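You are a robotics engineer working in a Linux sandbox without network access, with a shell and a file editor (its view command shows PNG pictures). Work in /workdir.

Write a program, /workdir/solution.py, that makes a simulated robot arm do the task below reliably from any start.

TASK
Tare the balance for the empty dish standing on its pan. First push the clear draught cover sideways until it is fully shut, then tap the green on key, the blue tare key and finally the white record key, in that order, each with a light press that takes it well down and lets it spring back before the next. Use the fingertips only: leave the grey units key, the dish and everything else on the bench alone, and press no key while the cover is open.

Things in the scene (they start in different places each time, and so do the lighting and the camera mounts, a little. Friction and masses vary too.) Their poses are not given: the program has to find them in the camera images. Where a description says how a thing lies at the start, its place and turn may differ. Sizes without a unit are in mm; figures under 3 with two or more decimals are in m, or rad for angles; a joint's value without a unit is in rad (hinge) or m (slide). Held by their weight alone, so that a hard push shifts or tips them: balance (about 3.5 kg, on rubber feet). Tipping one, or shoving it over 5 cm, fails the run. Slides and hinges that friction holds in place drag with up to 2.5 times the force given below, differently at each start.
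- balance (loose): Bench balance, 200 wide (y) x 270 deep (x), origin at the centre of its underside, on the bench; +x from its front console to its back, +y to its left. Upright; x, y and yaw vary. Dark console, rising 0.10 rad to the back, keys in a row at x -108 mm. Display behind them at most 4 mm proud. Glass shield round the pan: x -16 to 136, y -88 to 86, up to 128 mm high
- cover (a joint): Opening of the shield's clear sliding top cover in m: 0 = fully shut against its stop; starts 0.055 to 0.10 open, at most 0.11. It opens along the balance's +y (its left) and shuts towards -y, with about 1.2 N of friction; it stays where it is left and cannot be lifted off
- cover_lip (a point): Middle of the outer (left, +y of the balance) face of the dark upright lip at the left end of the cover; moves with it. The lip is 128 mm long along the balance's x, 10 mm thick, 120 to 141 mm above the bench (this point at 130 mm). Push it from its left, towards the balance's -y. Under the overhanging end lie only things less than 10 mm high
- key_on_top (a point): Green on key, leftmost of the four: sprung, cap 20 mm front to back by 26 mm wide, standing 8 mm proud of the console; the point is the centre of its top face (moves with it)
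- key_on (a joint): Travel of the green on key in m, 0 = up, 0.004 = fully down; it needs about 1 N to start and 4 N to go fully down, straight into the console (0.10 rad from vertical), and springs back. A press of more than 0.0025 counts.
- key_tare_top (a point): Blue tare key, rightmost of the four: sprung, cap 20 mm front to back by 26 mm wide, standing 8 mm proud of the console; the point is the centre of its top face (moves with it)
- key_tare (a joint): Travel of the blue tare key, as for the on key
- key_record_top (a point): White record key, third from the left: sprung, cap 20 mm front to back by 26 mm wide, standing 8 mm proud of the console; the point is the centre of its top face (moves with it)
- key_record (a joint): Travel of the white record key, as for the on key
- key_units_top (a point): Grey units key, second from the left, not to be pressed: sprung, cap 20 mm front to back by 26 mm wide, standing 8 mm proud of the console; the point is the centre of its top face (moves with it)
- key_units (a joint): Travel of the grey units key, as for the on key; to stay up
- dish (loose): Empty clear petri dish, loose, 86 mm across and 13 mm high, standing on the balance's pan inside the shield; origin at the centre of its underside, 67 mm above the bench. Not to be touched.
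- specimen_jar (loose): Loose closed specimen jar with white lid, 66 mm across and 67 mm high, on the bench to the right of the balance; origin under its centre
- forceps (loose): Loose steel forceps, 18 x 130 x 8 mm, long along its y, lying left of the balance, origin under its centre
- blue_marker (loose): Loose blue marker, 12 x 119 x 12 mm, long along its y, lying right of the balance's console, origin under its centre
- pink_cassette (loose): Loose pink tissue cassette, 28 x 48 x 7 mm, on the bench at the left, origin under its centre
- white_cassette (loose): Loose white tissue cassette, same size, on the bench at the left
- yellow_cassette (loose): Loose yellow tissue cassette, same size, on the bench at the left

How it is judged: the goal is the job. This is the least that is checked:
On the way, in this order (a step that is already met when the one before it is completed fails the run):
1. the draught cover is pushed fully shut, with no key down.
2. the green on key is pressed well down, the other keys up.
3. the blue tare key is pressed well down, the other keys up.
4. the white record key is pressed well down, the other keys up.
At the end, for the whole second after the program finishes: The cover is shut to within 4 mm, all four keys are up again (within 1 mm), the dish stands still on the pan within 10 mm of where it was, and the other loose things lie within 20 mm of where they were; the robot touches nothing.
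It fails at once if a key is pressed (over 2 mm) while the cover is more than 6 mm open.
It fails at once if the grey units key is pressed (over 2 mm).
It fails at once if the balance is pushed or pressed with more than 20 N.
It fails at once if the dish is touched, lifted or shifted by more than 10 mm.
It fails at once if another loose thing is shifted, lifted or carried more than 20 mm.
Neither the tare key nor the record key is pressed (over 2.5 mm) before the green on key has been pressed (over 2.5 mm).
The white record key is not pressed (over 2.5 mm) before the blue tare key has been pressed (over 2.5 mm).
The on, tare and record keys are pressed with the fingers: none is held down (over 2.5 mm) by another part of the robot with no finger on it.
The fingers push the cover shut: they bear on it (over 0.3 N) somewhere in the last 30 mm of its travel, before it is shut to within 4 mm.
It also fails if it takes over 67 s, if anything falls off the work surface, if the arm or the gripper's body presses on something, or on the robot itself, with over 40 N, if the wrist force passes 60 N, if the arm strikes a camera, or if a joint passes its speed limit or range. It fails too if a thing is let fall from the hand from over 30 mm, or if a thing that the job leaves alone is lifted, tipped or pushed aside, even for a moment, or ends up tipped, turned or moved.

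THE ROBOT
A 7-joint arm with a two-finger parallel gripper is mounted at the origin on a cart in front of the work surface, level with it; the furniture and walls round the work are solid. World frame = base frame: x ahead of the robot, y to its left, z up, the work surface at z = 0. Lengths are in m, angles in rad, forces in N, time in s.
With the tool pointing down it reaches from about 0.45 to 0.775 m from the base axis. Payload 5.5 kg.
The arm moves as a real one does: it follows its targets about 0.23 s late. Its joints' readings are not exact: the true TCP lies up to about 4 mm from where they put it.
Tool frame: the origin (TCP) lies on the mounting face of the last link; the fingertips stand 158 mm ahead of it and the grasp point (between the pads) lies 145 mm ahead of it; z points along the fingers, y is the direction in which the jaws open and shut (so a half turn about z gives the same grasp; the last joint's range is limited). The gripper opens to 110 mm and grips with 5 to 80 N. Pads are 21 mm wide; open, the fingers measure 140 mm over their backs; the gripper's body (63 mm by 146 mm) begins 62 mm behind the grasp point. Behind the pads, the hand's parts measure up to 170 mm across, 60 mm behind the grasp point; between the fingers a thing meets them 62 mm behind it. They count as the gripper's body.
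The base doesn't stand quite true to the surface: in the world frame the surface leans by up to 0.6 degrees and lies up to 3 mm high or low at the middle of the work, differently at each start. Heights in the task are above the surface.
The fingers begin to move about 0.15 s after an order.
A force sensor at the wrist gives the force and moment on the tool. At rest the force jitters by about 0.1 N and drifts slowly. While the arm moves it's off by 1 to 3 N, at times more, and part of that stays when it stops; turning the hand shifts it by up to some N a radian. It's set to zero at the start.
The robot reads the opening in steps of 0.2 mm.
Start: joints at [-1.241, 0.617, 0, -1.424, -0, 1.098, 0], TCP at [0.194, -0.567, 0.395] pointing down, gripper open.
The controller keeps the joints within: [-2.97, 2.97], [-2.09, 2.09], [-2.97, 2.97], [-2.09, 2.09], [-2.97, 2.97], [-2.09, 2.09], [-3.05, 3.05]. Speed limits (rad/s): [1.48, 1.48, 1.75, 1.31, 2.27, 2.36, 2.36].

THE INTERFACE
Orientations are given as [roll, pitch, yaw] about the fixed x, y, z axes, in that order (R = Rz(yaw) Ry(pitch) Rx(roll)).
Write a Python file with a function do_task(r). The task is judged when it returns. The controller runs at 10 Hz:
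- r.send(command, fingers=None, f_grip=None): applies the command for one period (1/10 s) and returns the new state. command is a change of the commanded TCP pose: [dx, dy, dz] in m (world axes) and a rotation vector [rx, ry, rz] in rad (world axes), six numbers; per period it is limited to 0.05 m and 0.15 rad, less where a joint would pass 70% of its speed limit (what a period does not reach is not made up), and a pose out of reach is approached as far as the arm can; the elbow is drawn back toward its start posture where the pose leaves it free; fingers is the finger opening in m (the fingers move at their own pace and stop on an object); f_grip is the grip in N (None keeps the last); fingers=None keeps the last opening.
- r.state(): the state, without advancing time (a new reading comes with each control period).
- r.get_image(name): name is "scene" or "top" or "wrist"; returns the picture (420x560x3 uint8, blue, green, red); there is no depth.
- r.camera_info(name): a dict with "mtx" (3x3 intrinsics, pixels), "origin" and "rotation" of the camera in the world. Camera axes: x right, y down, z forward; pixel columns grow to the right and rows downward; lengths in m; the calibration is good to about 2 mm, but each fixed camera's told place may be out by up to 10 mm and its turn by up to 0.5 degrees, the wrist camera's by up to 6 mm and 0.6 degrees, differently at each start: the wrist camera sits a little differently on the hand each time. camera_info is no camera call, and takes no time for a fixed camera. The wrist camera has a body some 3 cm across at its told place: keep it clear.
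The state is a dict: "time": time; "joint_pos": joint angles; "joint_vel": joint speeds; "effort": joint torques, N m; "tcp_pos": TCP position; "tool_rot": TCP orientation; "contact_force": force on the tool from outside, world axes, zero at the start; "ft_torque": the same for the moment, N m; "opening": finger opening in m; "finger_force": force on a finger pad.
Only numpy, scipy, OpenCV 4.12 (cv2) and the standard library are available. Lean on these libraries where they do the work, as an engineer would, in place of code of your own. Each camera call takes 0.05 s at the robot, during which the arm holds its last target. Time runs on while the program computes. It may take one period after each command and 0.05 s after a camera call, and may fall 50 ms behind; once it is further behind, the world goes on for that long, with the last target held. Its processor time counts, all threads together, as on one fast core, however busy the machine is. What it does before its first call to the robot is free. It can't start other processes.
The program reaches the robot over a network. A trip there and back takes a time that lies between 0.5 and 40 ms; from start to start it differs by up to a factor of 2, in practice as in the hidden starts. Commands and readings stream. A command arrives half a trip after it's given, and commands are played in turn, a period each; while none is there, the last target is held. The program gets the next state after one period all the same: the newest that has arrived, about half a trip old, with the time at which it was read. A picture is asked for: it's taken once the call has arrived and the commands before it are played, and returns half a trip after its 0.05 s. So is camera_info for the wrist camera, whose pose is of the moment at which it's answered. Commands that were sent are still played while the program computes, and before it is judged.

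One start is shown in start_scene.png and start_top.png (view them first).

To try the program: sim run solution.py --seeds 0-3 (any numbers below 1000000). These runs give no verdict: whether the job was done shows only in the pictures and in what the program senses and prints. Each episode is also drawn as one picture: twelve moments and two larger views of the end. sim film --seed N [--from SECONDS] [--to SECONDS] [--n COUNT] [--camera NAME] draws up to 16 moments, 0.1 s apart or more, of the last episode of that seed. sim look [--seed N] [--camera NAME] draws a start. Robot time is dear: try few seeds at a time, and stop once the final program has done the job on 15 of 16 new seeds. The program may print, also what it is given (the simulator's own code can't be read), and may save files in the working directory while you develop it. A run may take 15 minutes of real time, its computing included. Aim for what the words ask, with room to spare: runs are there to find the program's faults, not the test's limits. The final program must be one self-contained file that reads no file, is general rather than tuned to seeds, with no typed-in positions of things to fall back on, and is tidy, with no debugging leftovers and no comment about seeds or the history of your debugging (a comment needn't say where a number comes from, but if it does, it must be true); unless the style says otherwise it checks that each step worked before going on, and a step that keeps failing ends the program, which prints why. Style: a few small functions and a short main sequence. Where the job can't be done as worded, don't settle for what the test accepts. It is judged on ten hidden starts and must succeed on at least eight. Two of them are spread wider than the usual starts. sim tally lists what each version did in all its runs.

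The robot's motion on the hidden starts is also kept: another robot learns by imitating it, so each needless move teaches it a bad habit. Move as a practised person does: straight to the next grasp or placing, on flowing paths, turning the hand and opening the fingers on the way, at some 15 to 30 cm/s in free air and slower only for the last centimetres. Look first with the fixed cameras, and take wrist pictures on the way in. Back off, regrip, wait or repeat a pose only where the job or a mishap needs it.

View /workdir/start_scene.png

View /workdir/start_top.png

```bash
cd /workdir; ls -la; sim --help; nproc; python3 -V
```

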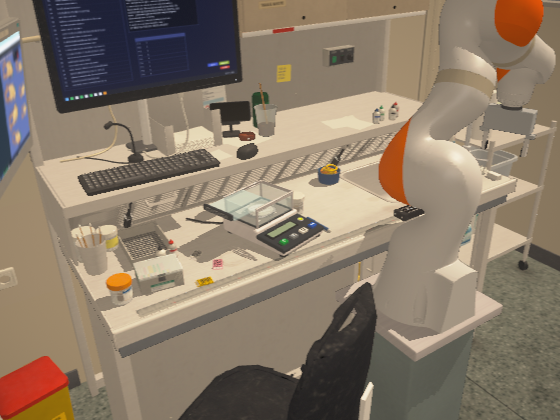

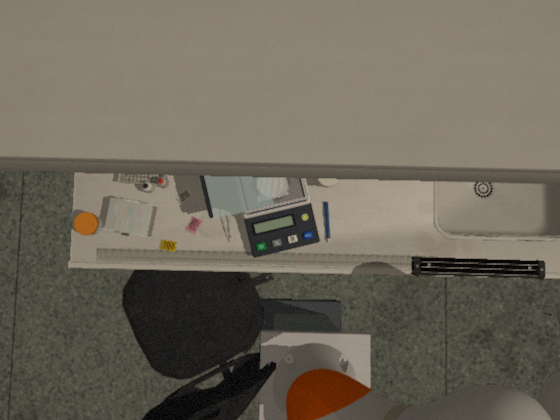

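```text
total 640
drwxr-xr-x  3 agent agent   4096 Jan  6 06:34 .
drwxr-xr-x 23 root  root    4096 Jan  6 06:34 ..
drwxr-xr-x  2 agent agent   4096 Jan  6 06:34 pics
-rw-r--r--  1 agent agent 298359 Jan  1  1970 start_scene.png
-rw-r--r--  1 agent agent 341141 Jan  1  1970 start_top.png
usage: sim [-h] {run,look,film,tally} ...

positional arguments:
  {run,look,film,tally}

options:
  -h, --help            show this help message and exit
4
Python 3.13.15
```

```bash
cd /workdir; sim run --help; sim look --help; sim film --help; mkdir -p d; cat > probe.py <<'E'
import numpy as np, cv2, pickle, os, glob
def do_task(r):
    n=len(glob.glob('/workdir/d/p*.pkl'))
    d={'s':r.state()}
    for c in ('scene','top','wrist'):
        d[c]=(r.get_image(c),r.camera_info(c))
        if n==0: print(c,d[c][1])
    if n==0: print(d['s'])
    pickle.dump(d,open(f'/workdir/d/p{n}.pkl','wb'))
E
sim run probe.py --seeds 0; ls d pics
```

```text
usage: sim run [-h] [--seeds SEEDS] [--film] program

positional arguments:
  program

options:
  -h, --help     show this help message and exit
  --seeds SEEDS
  --film
usage: sim look [-h] [--seed SEED] [--camera CAMERA]

options:
  -h, --help       show this help message and exit
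  --seed SEED
  --camera CAMERA
usage: sim film [-h] [--seed SEED] [--from START] [--to STOP] [--n N]
                [--camera CAMERA]

options:
  -h, --help       show this help message and exit
  --seed SEED
  --from START
  --to STOP
  --n N
  --camera CAMERA
seed 0: ran (1.52 s)
  peaks (forces smoothed over 0.04 s; joint_speed as a share of its limit): {'wrist_N': 0.04, 'joint_speed': 0.0}
  printed:
    scene {'mtx': array([[531.95690876,   0.        , 275.98981874],
           [  0.        , 531.95690876, 209.47908788],
           [  0.        ,   0.        ,   1.        ]]), 'origin': array([-0.76939322,  0.89722247,  0.86439569]), 'rotation': array([-2.05413284,  0.03111065, -2.15211226])}
    top {'mtx': array([[488.42370933,   0.        , 276.91959947],
           [  0.        , 488.42370933, 215.0197709 ],
           [  0.        ,   0.        ,   1.        ]]), 'origin': array([0.38972463, 0.13117496, 1.41545575]), 'rotation': array([-3.05153322,  0.01279333, -1.57099067])}
    wrist {'mtx': array([[343.07529896,   0.        , 278.15249499],
           [  0.        , 343.07529896, 207.03176468],
           [  0.        ,   0.        ,   1.        ]]), 'origin': array([ 0.21055472, -0.6506363 ,  0.37491914]), 'rotation': array([ 2.80966553e+00,  5.03045723e-04, -2.81129301e+00])}
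    {'time': 0.0, 'joint_pos': array([-1.24101341e+00,  6.17292775e-01,  2.56489793e-05, -1.42439452e+00,
           -1.00497752e-07,  1.09826587e+00,  2.52812063e-05]), 'joint_vel': array([-7.52829900e-04, -3.79087148e-04, -5.28210054e-04,  7.32268275e-05,
            3.70196745e-04,  1.52966007e-03,  1.78243144e-04]), 'effort': array([-1.20959679e-01, -6.00536198e+01, -4.99076007e-01,  2.47414056e+01,
           -6.33387813e-01, -4.48690620e-03,  3.20027668e-02]), 'tcp_pos': array([ 0.19424297, -0.56745633,  0.39501634]), 'tool_rot': array([3.14157786e+00, 1.63948112e-03, 1.90057490e+00]), 'contact_force': array([0., 0., 0.]), 'ft_torque': array([-0.0031141 , -0.00201431, -0.0046841 ]), 'finger_force': 0.0, 'opening': 0.11060700000000001}
1 run
d:
p0.pkl

pics:
```

```bash
cd /workdir; for s in 1 2 3 4 5 6 7 8; do sim look --seed $s --camera top; sim look --seed $s --camera scene; done; ls pics; python3 -c "
import pickle,cv2,numpy as np
d=pickle.load(open('d/p0.pkl','rb'))
a=cv2.resize(d['top'][0][140:300,150:370],None,fx=5,fy=5,interpolation=cv2.INTER_CUBIC)
b=cv2.resize(d['scene'][0][140:300,150:370],None,fx=5,fy=5,interpolation=cv2.INTER_CUBIC)
cv2.imwrite('a.png',np.vstack([a,b]));cv2.imwrite('b.png',d['wrist'][0])"
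```

View /workdir/a.png

View /workdir/b.png

```text
picture: /workdir/pics/look_1.png
picture: /workdir/pics/look_2.png
picture: /workdir/pics/look_3.png
picture: /workdir/pics/look_4.png
picture: /workdir/pics/look_5.png
picture: /workdir/pics/look_6.png
picture: /workdir/pics/look_7.png
picture: /workdir/pics/look_8.png
picture: /workdir/pics/look_9.png
picture: /workdir/pics/look_10.png
picture: /workdir/pics/look_11.png
picture: /workdir/pics/look_12.png
picture: /workdir/pics/look_13.png
picture: /workdir/pics/look_14.png
picture: /workdir/pics/look_15.png
picture: /workdir/pics/look_16.png
look_1.png
look_10.png
look_11.png
look_12.png
look_13.png
look_14.png
look_15.png
look_16.png
look_2.png
look_3.png
look_4.png
look_5.png
look_6.png
look_7.png
look_8.png
look_9.png
```

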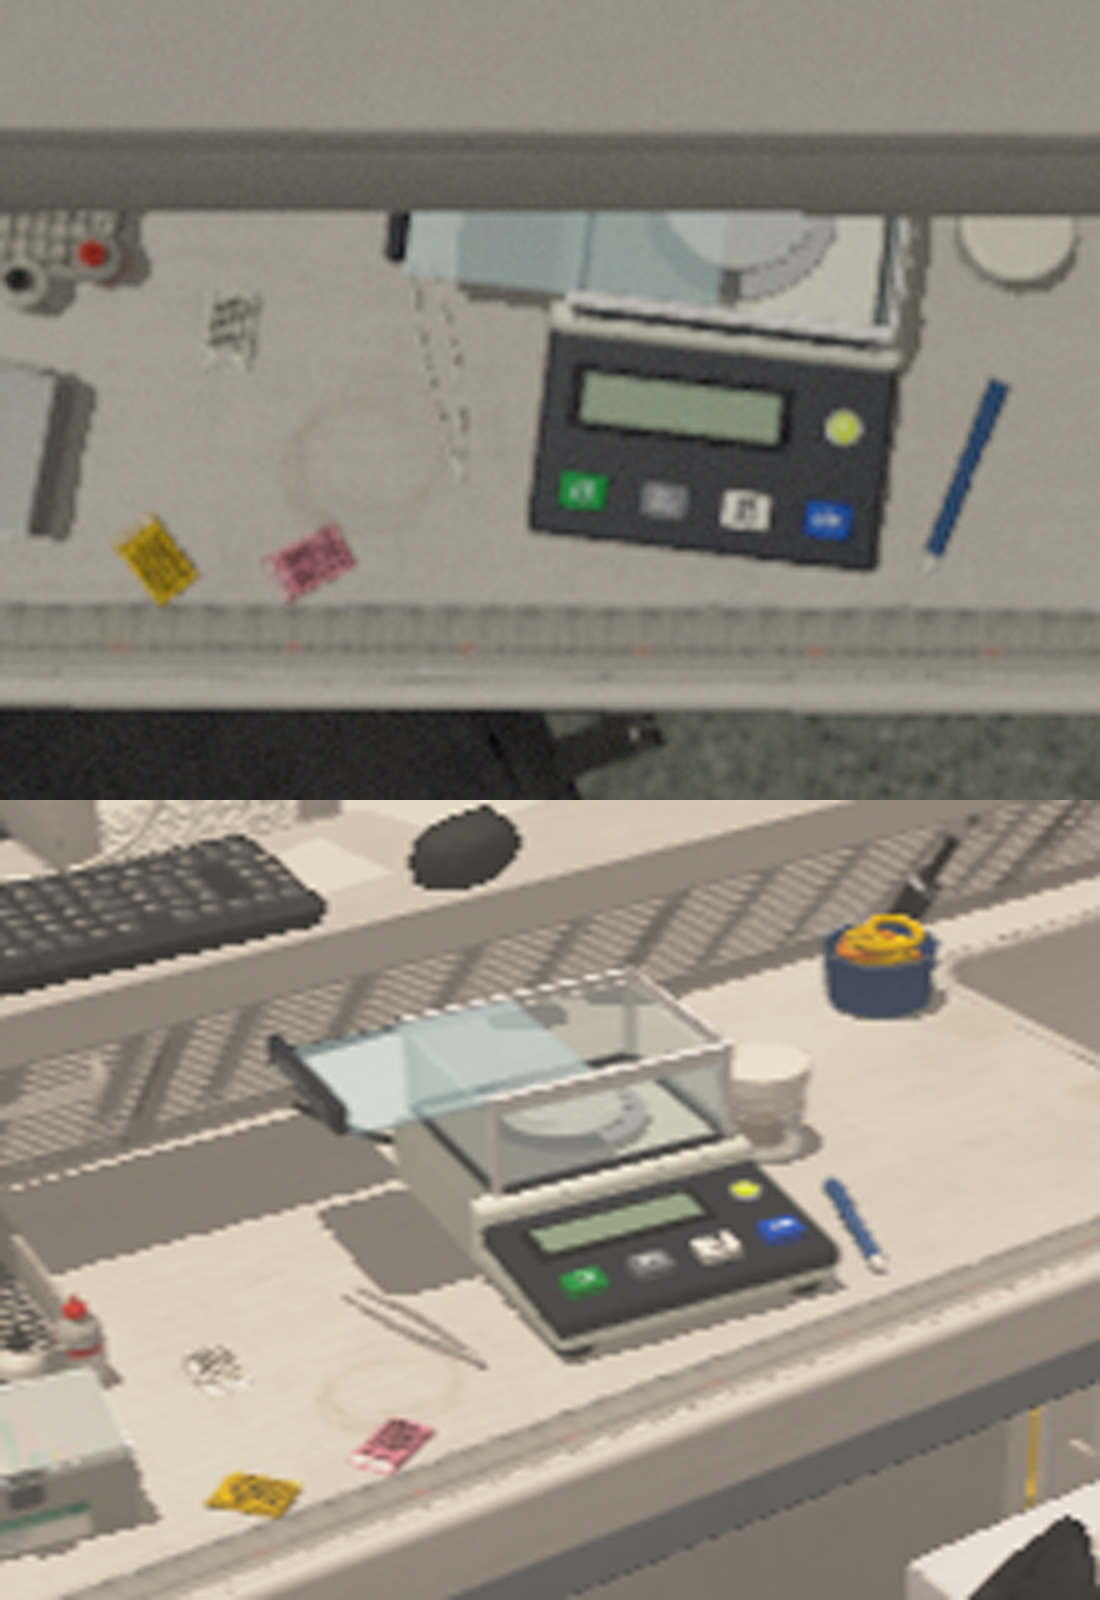

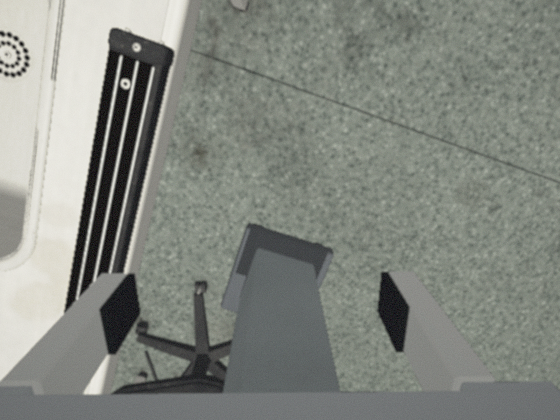

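```bash
cd /workdir; python3 -c "
import cv2,numpy as np
print(cv2.imread('pics/look_1.png').shape)
T=[cv2.resize(cv2.imread(f'pics/look_{i}.png')[140:300,150:370],None,fx=2,fy=2,interpolation=cv2.INTER_CUBIC) for i in range(1,17)]
cv2.imwrite('a.png',np.vstack([np.hstack(T[i:i+4]) for i in range(0,16,4)]))
import pickle
d=pickle.load(open('d/p0.pkl','rb'))
cv2.imwrite('b.png',cv2.resize(d['scene'][0],None,fx=3,fy=3,interpolation=cv2.INTER_CUBIC))"
```

View /workdir/a.png

View /workdir/b.png

```text
(420, 560, 3)
```

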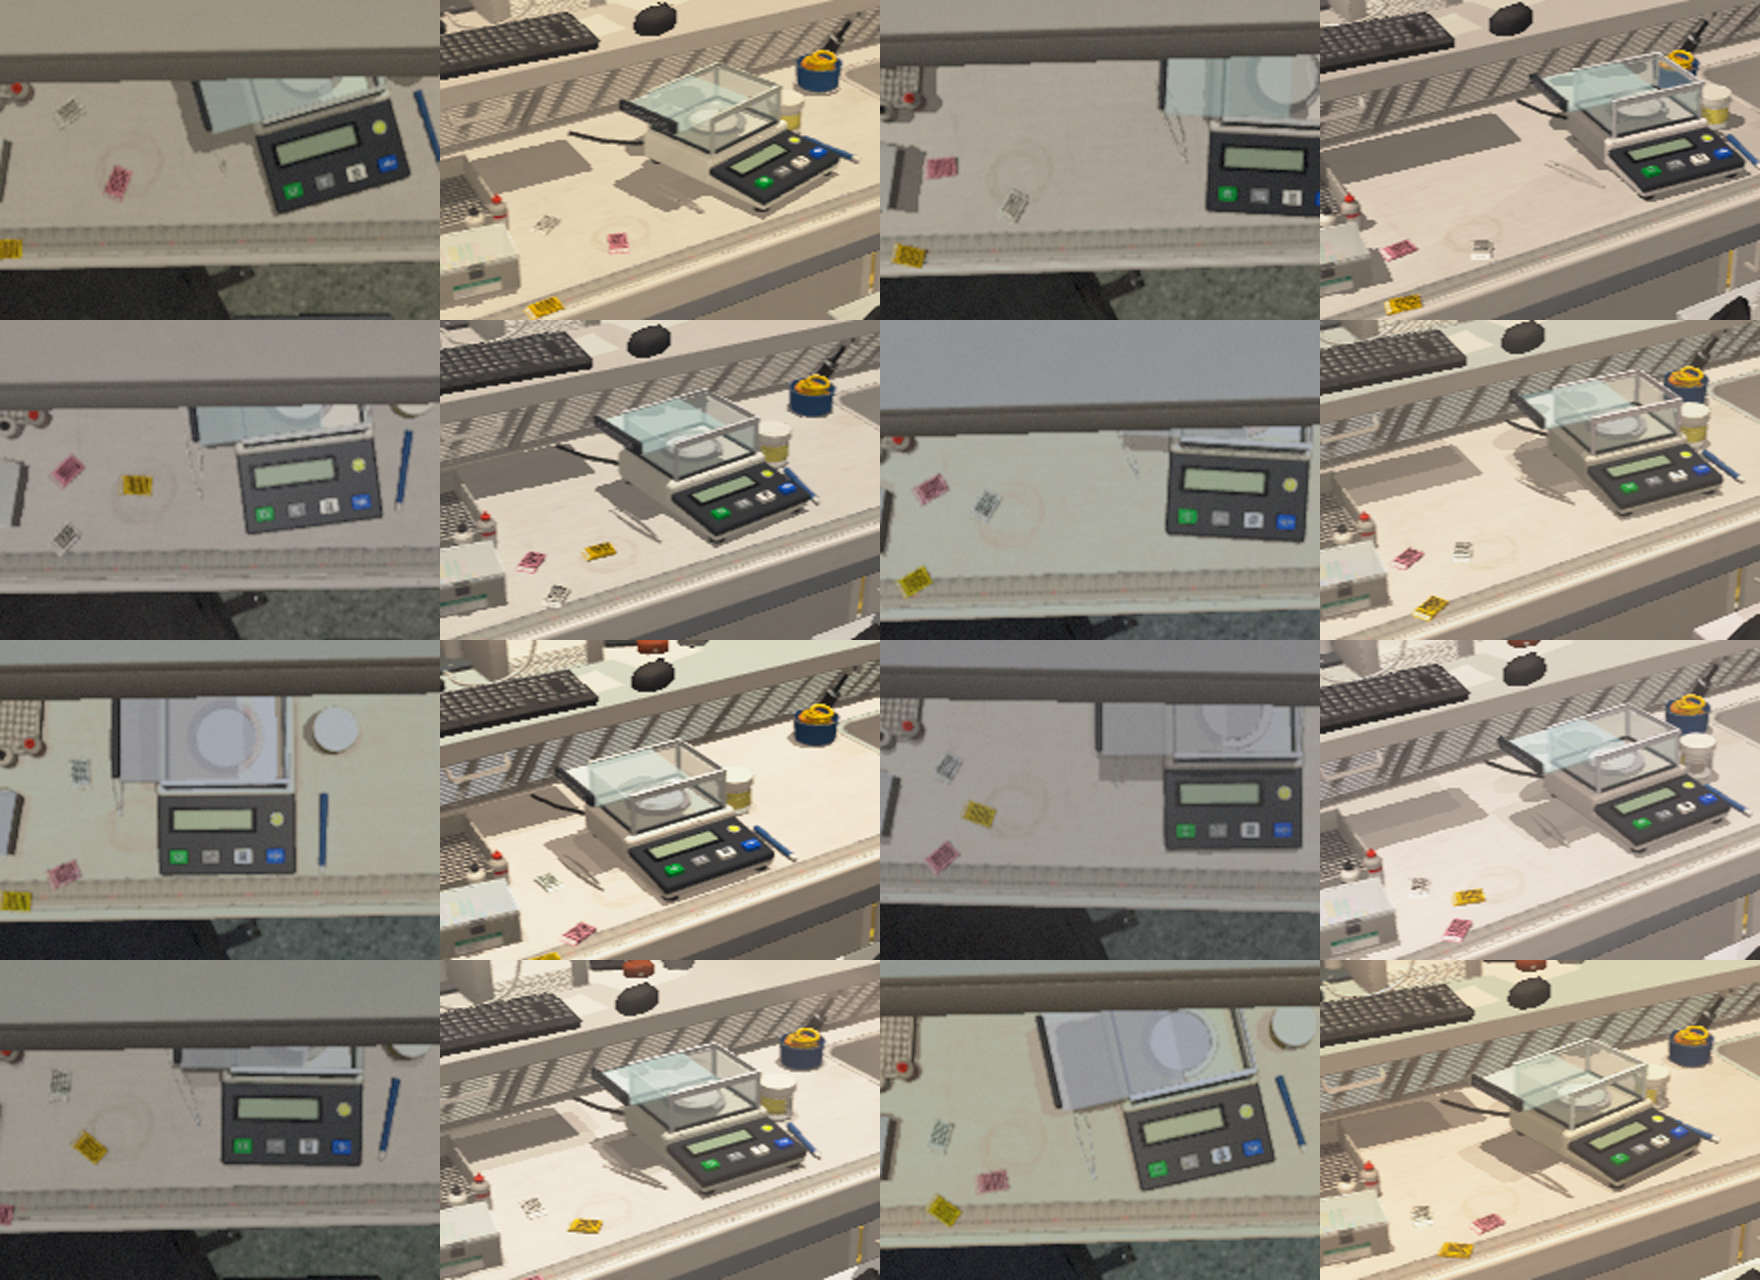

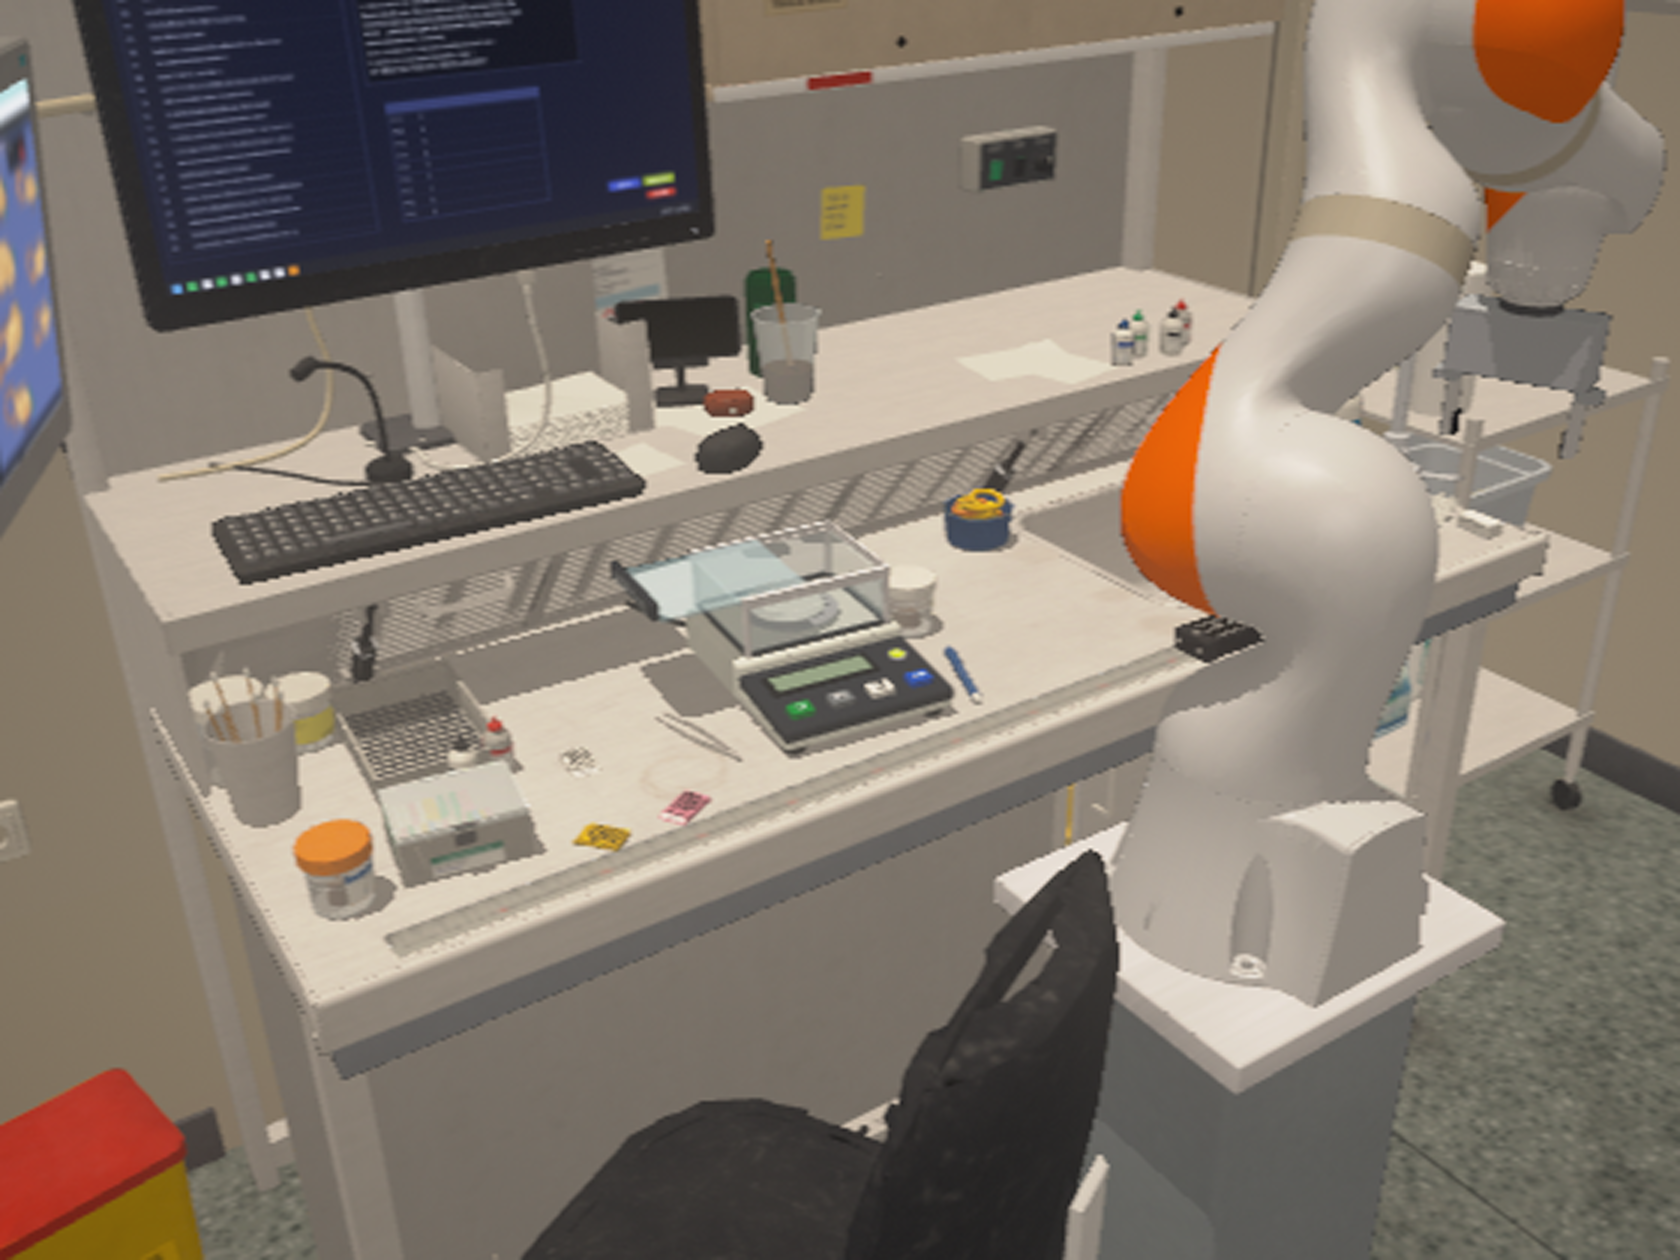

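```bash
cd /workdir; sim run probe.py --seeds 1-5 | grep -c ran; cat > g.py <<'E'
import pickle,cv2,numpy as np
from scipy.spatial.transform import Rotation as Rot
np.set_printoptions(precision=4,suppress=True,linewidth=160)
def RR(c): return Rot.from_euler('xyz',c['rotation']).as_matrix()
def ray(c,uv):
    d=RR(c)@np.linalg.solve(c['mtx'],[uv[0],uv[1],1]); return d/np.linalg.norm(d)
def tri(obs):
    A=np.zeros((3,3));b=np.zeros(3)
    for c,uv in obs:
        d=ray(c,uv);M=np.eye(3)-np.outer(d,d);A+=M;b+=M@c['origin']
    return np.linalg.solve(A,b)
def onp(c,uv,ax,v):
    d=ray(c,uv);return c['origin']+d*(v-c['origin'][ax])/d[ax]
def proj(c,p):
    q=(np.atleast_2d(p)-c['origin'])@RR(c)@c['mtx'].T;return q[:,:2]/q[:,2:]
E
python3 -c "
from g import *
d=pickle.load(open('d/p0.pkl','rb'));T=d['top'][1];S=d['scene'][1]
f=lambda x,y:((x+.5)/5-.5+150,(y%800+.5)/5-.5+140)
for n,a,b in [('on',(583,490),(583,1279)),('un',(664,499),(652,1261)),('rec',(745,510),(716,1245)),('tare',(828,520),(781,1226)),('lvl',(843,427),(745,1189)),('disp',(681,408),(617,1222)),('lipfront',(396,260),(340,1110)),('yel',(157,560),(253,1494))]:
  print(n,tri([(T,f(*a)),(S,f(*b))]))
g=lambda x,y:((x+.5)/3-.5,(y+.5)/3-.5)
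print('bench corner',onp(S,g(320,1005),2,0))
for z in (.15,.2,.25,.3): print('shelf corner',z,onp(S,g(165,625),2,z),onp(S,g(1200,365),2,z),onp(S,g(90,495),2,z))
for x in (.6,.7,.8,.9): print('mon',onp(S,g(155,330),0,x),onp(S,g(712,238),0,x),'cab',onp(S,g(715,95),0,x),onp(S,g(1275,28),0,x))
for z in (.7,.8,1,1.2): print(onp(T,(280,182),2,z),onp(T,(280,166),2,z))
s=d['s'];R=Rot.from_euler('xyz',s['tool_rot']).as_matrix();W=d['wrist'][1]
print(R.T@(W['origin']-s['tcp_pos']),R.T@RR(W))
for i in range(6):
  d=pickle.load(open(f'd/p{i}.pkl','rb'));print(d['top'][1]['origin'],d['scene'][1]['origin'],R.T@(d['wrist'][1]['origin']-s['tcp_pos']),d['wrist'][1]['mtx'][0],d['wrist'][1]['rotation'])
"
```

```text
5
on [0.4467 0.1734 0.0339]
un [0.4411 0.127  0.0331]
rec [0.4352 0.0818 0.0318]
tare [0.4295 0.0351 0.0323]
lvl [0.482  0.0261 0.0333]
disp [0.4931 0.118  0.0346]
lipfront [0.565  0.2699 0.1324]
yel [ 0.4081  0.4215 -0.0019]
bench corner [0.3197 0.7117 0.    ]
shelf corner 0.15 [0.7853 0.6946 0.15  ] [ 0.7297 -0.6728  0.15  ] [1.1967 0.6865 0.15  ]
shelf corner 0.2 [0.6764 0.7088 0.2   ] [ 0.6248 -0.5629  0.2   ] [1.0591 0.7013 0.2   ]
shelf corner 0.25 [0.5676 0.723  0.25  ] [ 0.5199 -0.453   0.25  ] [0.9215 0.716  0.25  ]
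shelf corner 0.3 [0.4588 0.7372 0.3   ] [ 0.415  -0.3431  0.3   ] [0.7838 0.7307 0.3   ]
mon [0.6    0.6708 0.4922] [0.6    0.1483 0.4828] cab [0.6    0.1351 0.6153] [ 0.6    -0.616   0.6043]
mon [0.7    0.6543 0.465 ] [0.7    0.0936 0.4549] cab [0.7    0.0794 0.5971] [ 0.7    -0.7265  0.5853]
mon [0.8    0.6378 0.4379] [0.8    0.0389 0.4271] cab [0.8    0.0238 0.5789] [ 0.8    -0.837   0.5663]
mon [0.9    0.6212 0.4107] [ 0.9    -0.0158  0.3992] cab [ 0.9    -0.0319  0.5608] [ 0.9    -0.9476  0.5473]
[0.5034 0.1357 0.7   ] [0.5274 0.1357 0.7   ]
[0.4875 0.1351 0.8   ] [0.5081 0.1351 0.8   ]
[0.4557 0.1338 1.    ] [0.4697 0.1338 1.    ]
[0.424  0.1326 1.2   ] [0.4312 0.1325 1.2   ]
[-0.0839 -0.0115  0.0202] [[-0.0005  0.9449  0.3274]
 [-1.     -0.0007  0.0003]
 [ 0.0005 -0.3274  0.9449]]
[0.3897 0.1312 1.4155] [-0.7694  0.8972  0.8644] [-0.0839 -0.0115  0.0202] [343.0753   0.     278.1525] [ 2.8097  0.0005 -2.8113]
[0.3955 0.13   1.4035] [-0.7534  0.9287  0.8902] [-0.0839 -0.0115  0.0202] [343.0753   0.     278.1525] [ 2.8097  0.0005 -2.8113]
[0.3633 0.1147 1.4302] [-0.7606  0.9248  0.863 ] [-0.0839 -0.0115  0.0202] [343.0753   0.     278.1525] [ 2.8097  0.0005 -2.8113]
Traceback (most recent call last):
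  File "<string>", line 15, in <module>
    d=pickle.load(open(f'd/p{i}.pkl','rb'));print(d['top'][1]['origin'],d['scene'][1]['origin'],R.T@(d['wrist'][1]['origin']-s['tcp_pos']),d['wrist'][1]['mtx'][0],d['wrist'][1]['rotation'])
                  ~~~~^^^^^^^^^^^^^^^^^^^^
FileNotFoundError: [Errno 2] No such file or directory: 'd/p3.pkl'
```

```bash
cd /workdir; cat > ex1.py <<'E'
import numpy as np, cv2, pickle
from scipy.spatial.transform import Rotation as Rot, Slerp
from scipy.interpolate import CubicSpline
L=0.158
def do_task(r):
    log=[];pics=[]
    s=r.state(); R=Rot.from_euler('xyz',s['tool_rot']); P=s['tcp_pos'].copy()
    def pic(tag):
        t0=r.state()['time'];i0=r.camera_info('wrist');t1=r.state()['time'];im=r.get_image('wrist');t2=r.state()['time'];i1=r.camera_info('wrist');t3=r.state()['time']
        pics.append((tag,im,i0,i1,r.state(),len(log)));print(tag,t0,t1,t2,t3)
    def pic2(tag):
        t0=r.state()['time'];im=r.get_image('wrist');t2=r.state()['time']
        pics.append((tag,im,None,None,r.state(),len(log)));print(tag,t0,t2)
    def step(p,Rn):
        nonlocal P,R
        t=p-Rn.apply([0,0,L]); s=r.send(np.r_[t-P,(Rn*R.inv()).as_rotvec()],fingers=0.0); P,R=t,Rn; log.append((s,P,R.as_rotvec()))
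    def go(pts,Rn,T,shots=(),hold=6):
        p0=P+R.apply([0,0,L]); pts=np.vstack([p0]+pts); u=np.r_[0,np.cumsum(np.linalg.norm(np.diff(pts,axis=0),axis=1))];c=CubicSpline(u/u[-1],pts)
        sl=Slerp([0,1],Rot.concatenate([R,Rn]));n=int(T*10)
        for i in range(1,n+1):
            a=.5-.5*np.cos(np.pi*i/n); step(c(a),sl(a))
            if i in shots: pic2('mv%d'%i)
        for i in range(hold): step(pts[-1],Rn)
    ori=lambda yaw,t: Rot.from_euler('z',yaw)*Rot.from_euler('y',np.pi-t)
    pic('start')
    go([[.43,-.25,.24],[.5,.1,.22]],ori(-.12,0),4,shots=(28,31,34));pic('a')
    go([[.53,.33,.22]],ori(-.12,.15),2,shots=(6,10));pic('b')
    go([[.5,.33,.25]],ori(-.12,.6),2);pic('c')
    go([[.5,.1,.25]],ori(-.12,.6),2);pic('d')
    go([[.46,.17,.1]],ori(-.12,0),2.5);pic('e')
    pickle.dump((log,pics),open('/workdir/d/ex1.pkl','wb'))
E
sim run ex1.py --seeds 0; python3 -c "
from g import *
log,pics=pickle.load(open('d/ex1.pkl','rb'))
I=[p[1] for p in pics]+[pics[0][1]*0]
cv2.imwrite('a.png',np.vstack([np.hstack(I[i:i+3]) for i in range(0,12,3)]))
for s,P,R in log[:75]: print('%.3f'%s['time'],P,s['tcp_pos']-P,s['contact_force'],s['opening'],s['joint_pos'][3].round(2))
"
```

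View /workdir/a.png

```text
seed 0: ran (17.73 s)
  peaks (forces smoothed over 0.04 s; joint_speed as a share of its limit): {'wrist_N': 1.95, 'joint_speed': 0.32}
  printed:
    start 0.0 0.0083 0.075 0.0917
    mv28 2.8917 2.9583
    mv31 3.2583 3.325
    mv34 3.625 3.6917
    a 4.8917 4.9083 4.975 4.9917
    mv6 5.5917 5.6583
    mv10 6.0583 6.125
    b 7.725 7.7417 7.8083 7.825
    c 10.425 10.4417 10.5083 10.525
    d 13.125 13.1417 13.2083 13.225
    e 16.325 16.3417 16.4083 16.425
seed 0 drawn, picture: /workdir/pics/film_7_0.png
1 run
0.192 [ 0.1952 -0.5666  0.3951] [-0.0009 -0.0008 -0.    ] [-0.0072  0.0533  0.03  ] 0.11060700000000001 -1.42
0.292 [ 0.198  -0.5642  0.3952] [-0.0034 -0.003  -0.0002] [-0.0273 -0.5711 -0.1948] 0.105798 -1.42
0.392 [ 0.2026 -0.56    0.3954] [-0.0069 -0.0062 -0.0004] [-1.0226 -0.4579  0.3891] 0.071677 -1.43
0.492 [ 0.2089 -0.5543  0.3957] [-0.0108 -0.0097 -0.0005] [-0.4779 -0.1015 -0.115 ] 0.030686 -1.43
0.592 [ 0.2169 -0.5469  0.3961] [-0.0148 -0.0135 -0.0008] [-1.7248  0.0767 -0.951 ] 0.004122 -1.44
0.692 [ 0.2264 -0.5379  0.3966] [-0.0186 -0.0174 -0.0009] [-1.6891  0.0659 -0.1963] 0.000458 -1.45
0.792 [ 0.2373 -0.5273  0.397 ] [-0.0221 -0.0212 -0.001 ] [-1.4623  0.2071 -0.6787] 0.000458 -1.46
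0.892 [ 0.2494 -0.5152  0.3975] [-0.0253 -0.0251 -0.0011] [-1.4404 -1.0818 -1.1084] 0.000458 -1.48
0.992 [ 0.2626 -0.5015  0.398 ] [-0.0282 -0.0289 -0.0011] [-1.1688  0.163  -0.5409] 0.000458 -1.49
1.092 [ 0.2767 -0.4863  0.3985] [-0.0306 -0.0326 -0.0011] [-1.5197 -0.1922 -0.0432] 0.000458 -1.51
1.192 [ 0.2914 -0.4696  0.3989] [-0.0326 -0.0363 -0.0011] [-1.1114 -0.3521 -0.2188] 0.000458 -1.53
1.292 [ 0.3065 -0.4516  0.3993] [-0.0341 -0.0398 -0.001 ] [-2.8548 -0.8406 -0.1793] 0.000458 -1.55
1.392 [ 0.322  -0.4322  0.3996] [-0.0351 -0.0432 -0.0009] [-1.8864  0.9143 -0.547 ] 0.000458 -1.57
1.492 [ 0.3375 -0.4115  0.3999] [-0.0357 -0.0464 -0.0007] [-1.5532  0.5973  0.185 ] 0.000458 -1.6
1.592 [ 0.3529 -0.3897  0.4   ] [-0.0358 -0.0495 -0.0005] [-2.8166  0.9479  0.6207] 0.000458 -1.62
1.692 [ 0.368  -0.3668  0.3999] [-0.0355 -0.0523 -0.0002] [-2.5403 -0.7726 -0.7601] 0.000458 -1.64
1.792 [ 0.3826 -0.343   0.3998] [-0.0347 -0.0549  0.0001] [-4.2235  0.3543 -0.7205] 0.000458 -1.66
1.892 [ 0.3966 -0.3183  0.3995] [-0.0336 -0.0572  0.0004] [-1.5876 -0.1453  0.3202] 0.000458 -1.68
1.992 [ 0.4099 -0.2928  0.3991] [-0.0321 -0.0592  0.0007] [-3.1093  0.3238  0.2247] 0.000458 -1.7
2.092 [ 0.4224 -0.2669  0.3985] [-0.0303 -0.0609  0.001 ] [-3.6028 -0.1445 -0.2011] 0.000458 -1.71
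2.192 [ 0.4339 -0.2405  0.3977] [-0.0283 -0.0623  0.0014] [-5.0084 -0.2361 -0.3776] 0.000458 -1.73
2.292 [ 0.4445 -0.2138  0.3968] [-0.0261 -0.0632  0.0017] [-3.356   0.2907  0.5605] 0.000458 -1.74
2.392 [ 0.454  -0.1871  0.3958] [-0.0238 -0.0638  0.0021] [-5.2839 -1.5369 -0.8282] 0.000458 -1.76
2.492 [ 0.4624 -0.1606  0.3947] [-0.0214 -0.064   0.0024] [-6.4263 -0.5905 -0.7882] 0.000458 -1.77
2.592 [ 0.4699 -0.1343  0.3935] [-0.0189 -0.0637  0.0026] [-6.5275 -1.1946  0.0992] 0.000458 -1.77
2.692 [ 0.4763 -0.1085  0.3921] [-0.0165 -0.063   0.0029] [-6.3144 -0.9063 -0.4109] 0.000458 -1.78
2.792 [ 0.4817 -0.0834  0.3908] [-0.0142 -0.0618  0.0031] [-5.2636 -0.6559 -1.3053] 0.000458 -1.78
2.892 [ 0.4862 -0.0593  0.3893] [-0.0119 -0.0601  0.0032] [-6.1823 -2.8016  0.7385] 0.000458 -1.79
3.058 [ 0.4899 -0.0361  0.3879] [-0.0072 -0.0447  0.0026] [-6.2049 -0.8083  1.0961] 0.000458 -1.79
3.158 [ 0.4929 -0.0143  0.3865] [-0.0068 -0.0484  0.003 ] [-7.5713 -2.4235 -0.8134] 0.000458 -1.79
3.258 [0.4951 0.0061 0.3851] [-0.0058 -0.0491  0.0032] [-6.2063 -1.9243  0.2571] 0.000458 -1.78
3.425 [0.4968 0.0248 0.3838] [-0.0033 -0.0366  0.0025] [-8.0067 -1.6988  0.5194] 0.000458 -1.78
3.525 [0.498  0.0418 0.3825] [-0.0029 -0.0387  0.0027] [-6.7746 -2.6746 -0.9662] 0.000458 -1.78
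3.625 [0.4989 0.0568 0.3814] [-0.0023 -0.0379  0.0027] [-8.3201 -3.0157 -1.5798] 0.000458 -1.77
3.792 [0.4994 0.0697 0.3804] [-0.0011 -0.0265  0.002 ] [-7.8029 -2.8323  0.2213] 0.000458 -1.76
3.892 [0.4997 0.0805 0.3796] [-0.0008 -0.0264  0.002 ] [-7.5331 -2.8949 -0.8599] 0.000458 -1.76
3.992 [0.4999 0.089  0.3789] [-0.0005 -0.0238  0.0019] [-8.2157 -1.7375  0.4971] 0.000458 -1.75
4.092 [0.5    0.0951 0.3784] [-0.0003 -0.0196  0.0016] [-7.9052 -3.0487  0.1162] 0.000458 -1.75
4.192 [0.5    0.0988 0.3781] [-0.0001 -0.0146  0.0012] [-7.678  -3.44   -0.0229] 0.000458 -1.75
4.292 [0.5   0.1   0.378] [-0.     -0.0091  0.0007] [-8.4791 -2.4829 -0.1827] 0.000458 -1.74
4.392 [0.5   0.1   0.378] [-0.     -0.0046  0.0004] [-8.7881 -2.3861 -0.3326] 0.000458 -1.74
4.492 [0.5   0.1   0.378] [-0.     -0.0021  0.0002] [-8.2659 -2.6041 -0.3233] 0.000458 -1.74
4.592 [0.5   0.1   0.378] [ 0.     -0.0009  0.0001] [-8.043  -3.0984 -0.2613] 0.000458 -1.74
4.692 [0.5   0.1   0.378] [-0.     -0.0004  0.    ] [-8.5412 -3.3822 -0.0045] 0.000458 -1.74
4.792 [0.5   0.1   0.378] [-0.     -0.0002 -0.    ] [-8.4348 -3.3812 -0.1284] 0.000458 -1.74
4.892 [0.5   0.1   0.378] [-0.     -0.0001 -0.    ] [-8.3035 -3.2633 -0.2041] 0.000458 -1.74
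5.092 [0.5    0.1014 0.378 ] [-0.     -0.0014 -0.    ] [-8.3822 -3.2983 -0.1946] 0.000458 -1.74
5.192 [0.5002 0.1057 0.378 ] [-0.0001 -0.0053 -0.    ] [-8.5971 -4.1146 -0.1058] 0.000458 -1.74
5.292 [0.5004 0.1127 0.378 ] [-0.0003 -0.0106 -0.    ] [-8.1819 -4.1761 -0.1695] 0.000458 -1.74
5.392 [0.5006 0.1222 0.378 ] [-0.0004 -0.0164  0.    ] [-8.6708 -3.3201 -0.4471] 0.000458 -1.73
5.492 [0.5009 0.1341 0.378 ] [-0.0005 -0.0222  0.    ] [-8.4784 -4.3585  0.4772] 0.000458 -1.73
5.592 [0.5013 0.148  0.3779] [-0.0006 -0.0276  0.    ] [-9.2565 -3.2811  0.3511] 0.000458 -1.73
5.758 [0.5018 0.1636 0.3779] [-0.0006 -0.026   0.0001] [-8.176  -3.9551  0.0288] 0.000458 -1.72
5.858 [0.5022 0.1804 0.3778] [-0.0007 -0.033   0.0001] [-8.2158 -4.5474 -0.264 ] 0.000458 -1.71
5.958 [0.5027 0.1982 0.3777] [-0.0007 -0.0379  0.0002] [-7.4961 -3.61    0.1037] 0.000458 -1.7
6.058 [0.5032 0.2164 0.3776] [-0.0007 -0.041   0.0002] [-7.6873 -3.4295 -0.3561] 0.000458 -1.68
6.225 [0.5038 0.2346 0.3774] [-0.0005 -0.0333  0.0003] [-9.1686 -4.1265 -0.2374] 0.000458 -1.66
6.325 [0.5043 0.2524 0.3772] [-0.0006 -0.0379  0.0003] [-9.2863 -4.5578  0.7961] 0.000458 -1.65
6.425 [0.5047 0.2693 0.3771] [-0.0006 -0.0396  0.0004] [-9.3937 -3.6939 -1.5908] 0.000458 -1.63
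6.525 [0.5052 0.2848 0.3769] [-0.0006 -0.0389  0.0004] [-9.1168 -4.55   -1.0109] 0.000458 -1.61
6.625 [0.5056 0.2987 0.3767] [-0.0005 -0.0365  0.0004] [-8.7533 -3.0919 -0.547 ] 0.000458 -1.58
6.725 [0.5059 0.3106 0.3765] [-0.0004 -0.0329  0.0004] [-7.4483 -3.1867 -0.1776] 0.000458 -1.56
6.825 [0.5062 0.3201 0.3764] [-0.0004 -0.0283  0.0004] [-7.1914 -3.2516 -0.7647] 0.000458 -1.54
6.925 [0.5064 0.3271 0.3763] [-0.0003 -0.0229  0.0003] [-9.0952 -2.3645 -0.1054] 0.000458 -1.52
7.025 [0.5065 0.3314 0.3762] [-0.0002 -0.0169  0.0002] [-7.9759 -3.1938 -1.0553] 0.000458 -1.5
7.125 [0.5066 0.3328 0.3762] [-0.0002 -0.0105  0.0001] [-8.5384 -2.2918 -0.2307] 0.000458 -1.49
7.225 [0.5066 0.3328 0.3762] [-0.0001 -0.0053  0.0001] [-7.9659 -2.4029 -1.1715] 0.000458 -1.48
7.325 [0.5066 0.3328 0.3762] [-0.0001 -0.0024  0.    ] [-7.6411 -2.8437 -1.1595] 0.000458 -1.47
7.425 [0.5066 0.3328 0.3762] [-0.    -0.001 -0.   ] [-8.322  -3.0606 -1.272 ] 0.000458 -1.47
7.525 [0.5066 0.3328 0.3762] [-0.     -0.0004 -0.    ] [-7.8976 -3.2304 -1.2525] 0.000458 -1.47
7.625 [0.5066 0.3328 0.3762] [-0.     -0.0002 -0.    ] [-7.9835 -3.2078 -1.5498] 0.000458 -1.47
7.725 [0.5066 0.3328 0.3762] [-0.     -0.0001 -0.    ] [-8.0356 -3.2962 -1.2103] 0.000458 -1.47
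7.925 [0.5059 0.3329 0.3763] [ 0.0006 -0.0001 -0.0001] [-7.7935 -3.144  -1.1596] 0.000458 -1.47
8.025 [0.5041 0.333  0.3767] [ 0.0023 -0.0002 -0.0004] [-7.678  -3.368  -1.3604] 0.000458 -1.47
8.125 [0.5011 0.3333 0.3772] [ 0.0045 -0.0004 -0.0008] [-7.8637 -3.1374 -1.1357] 0.000458 -1.47
```

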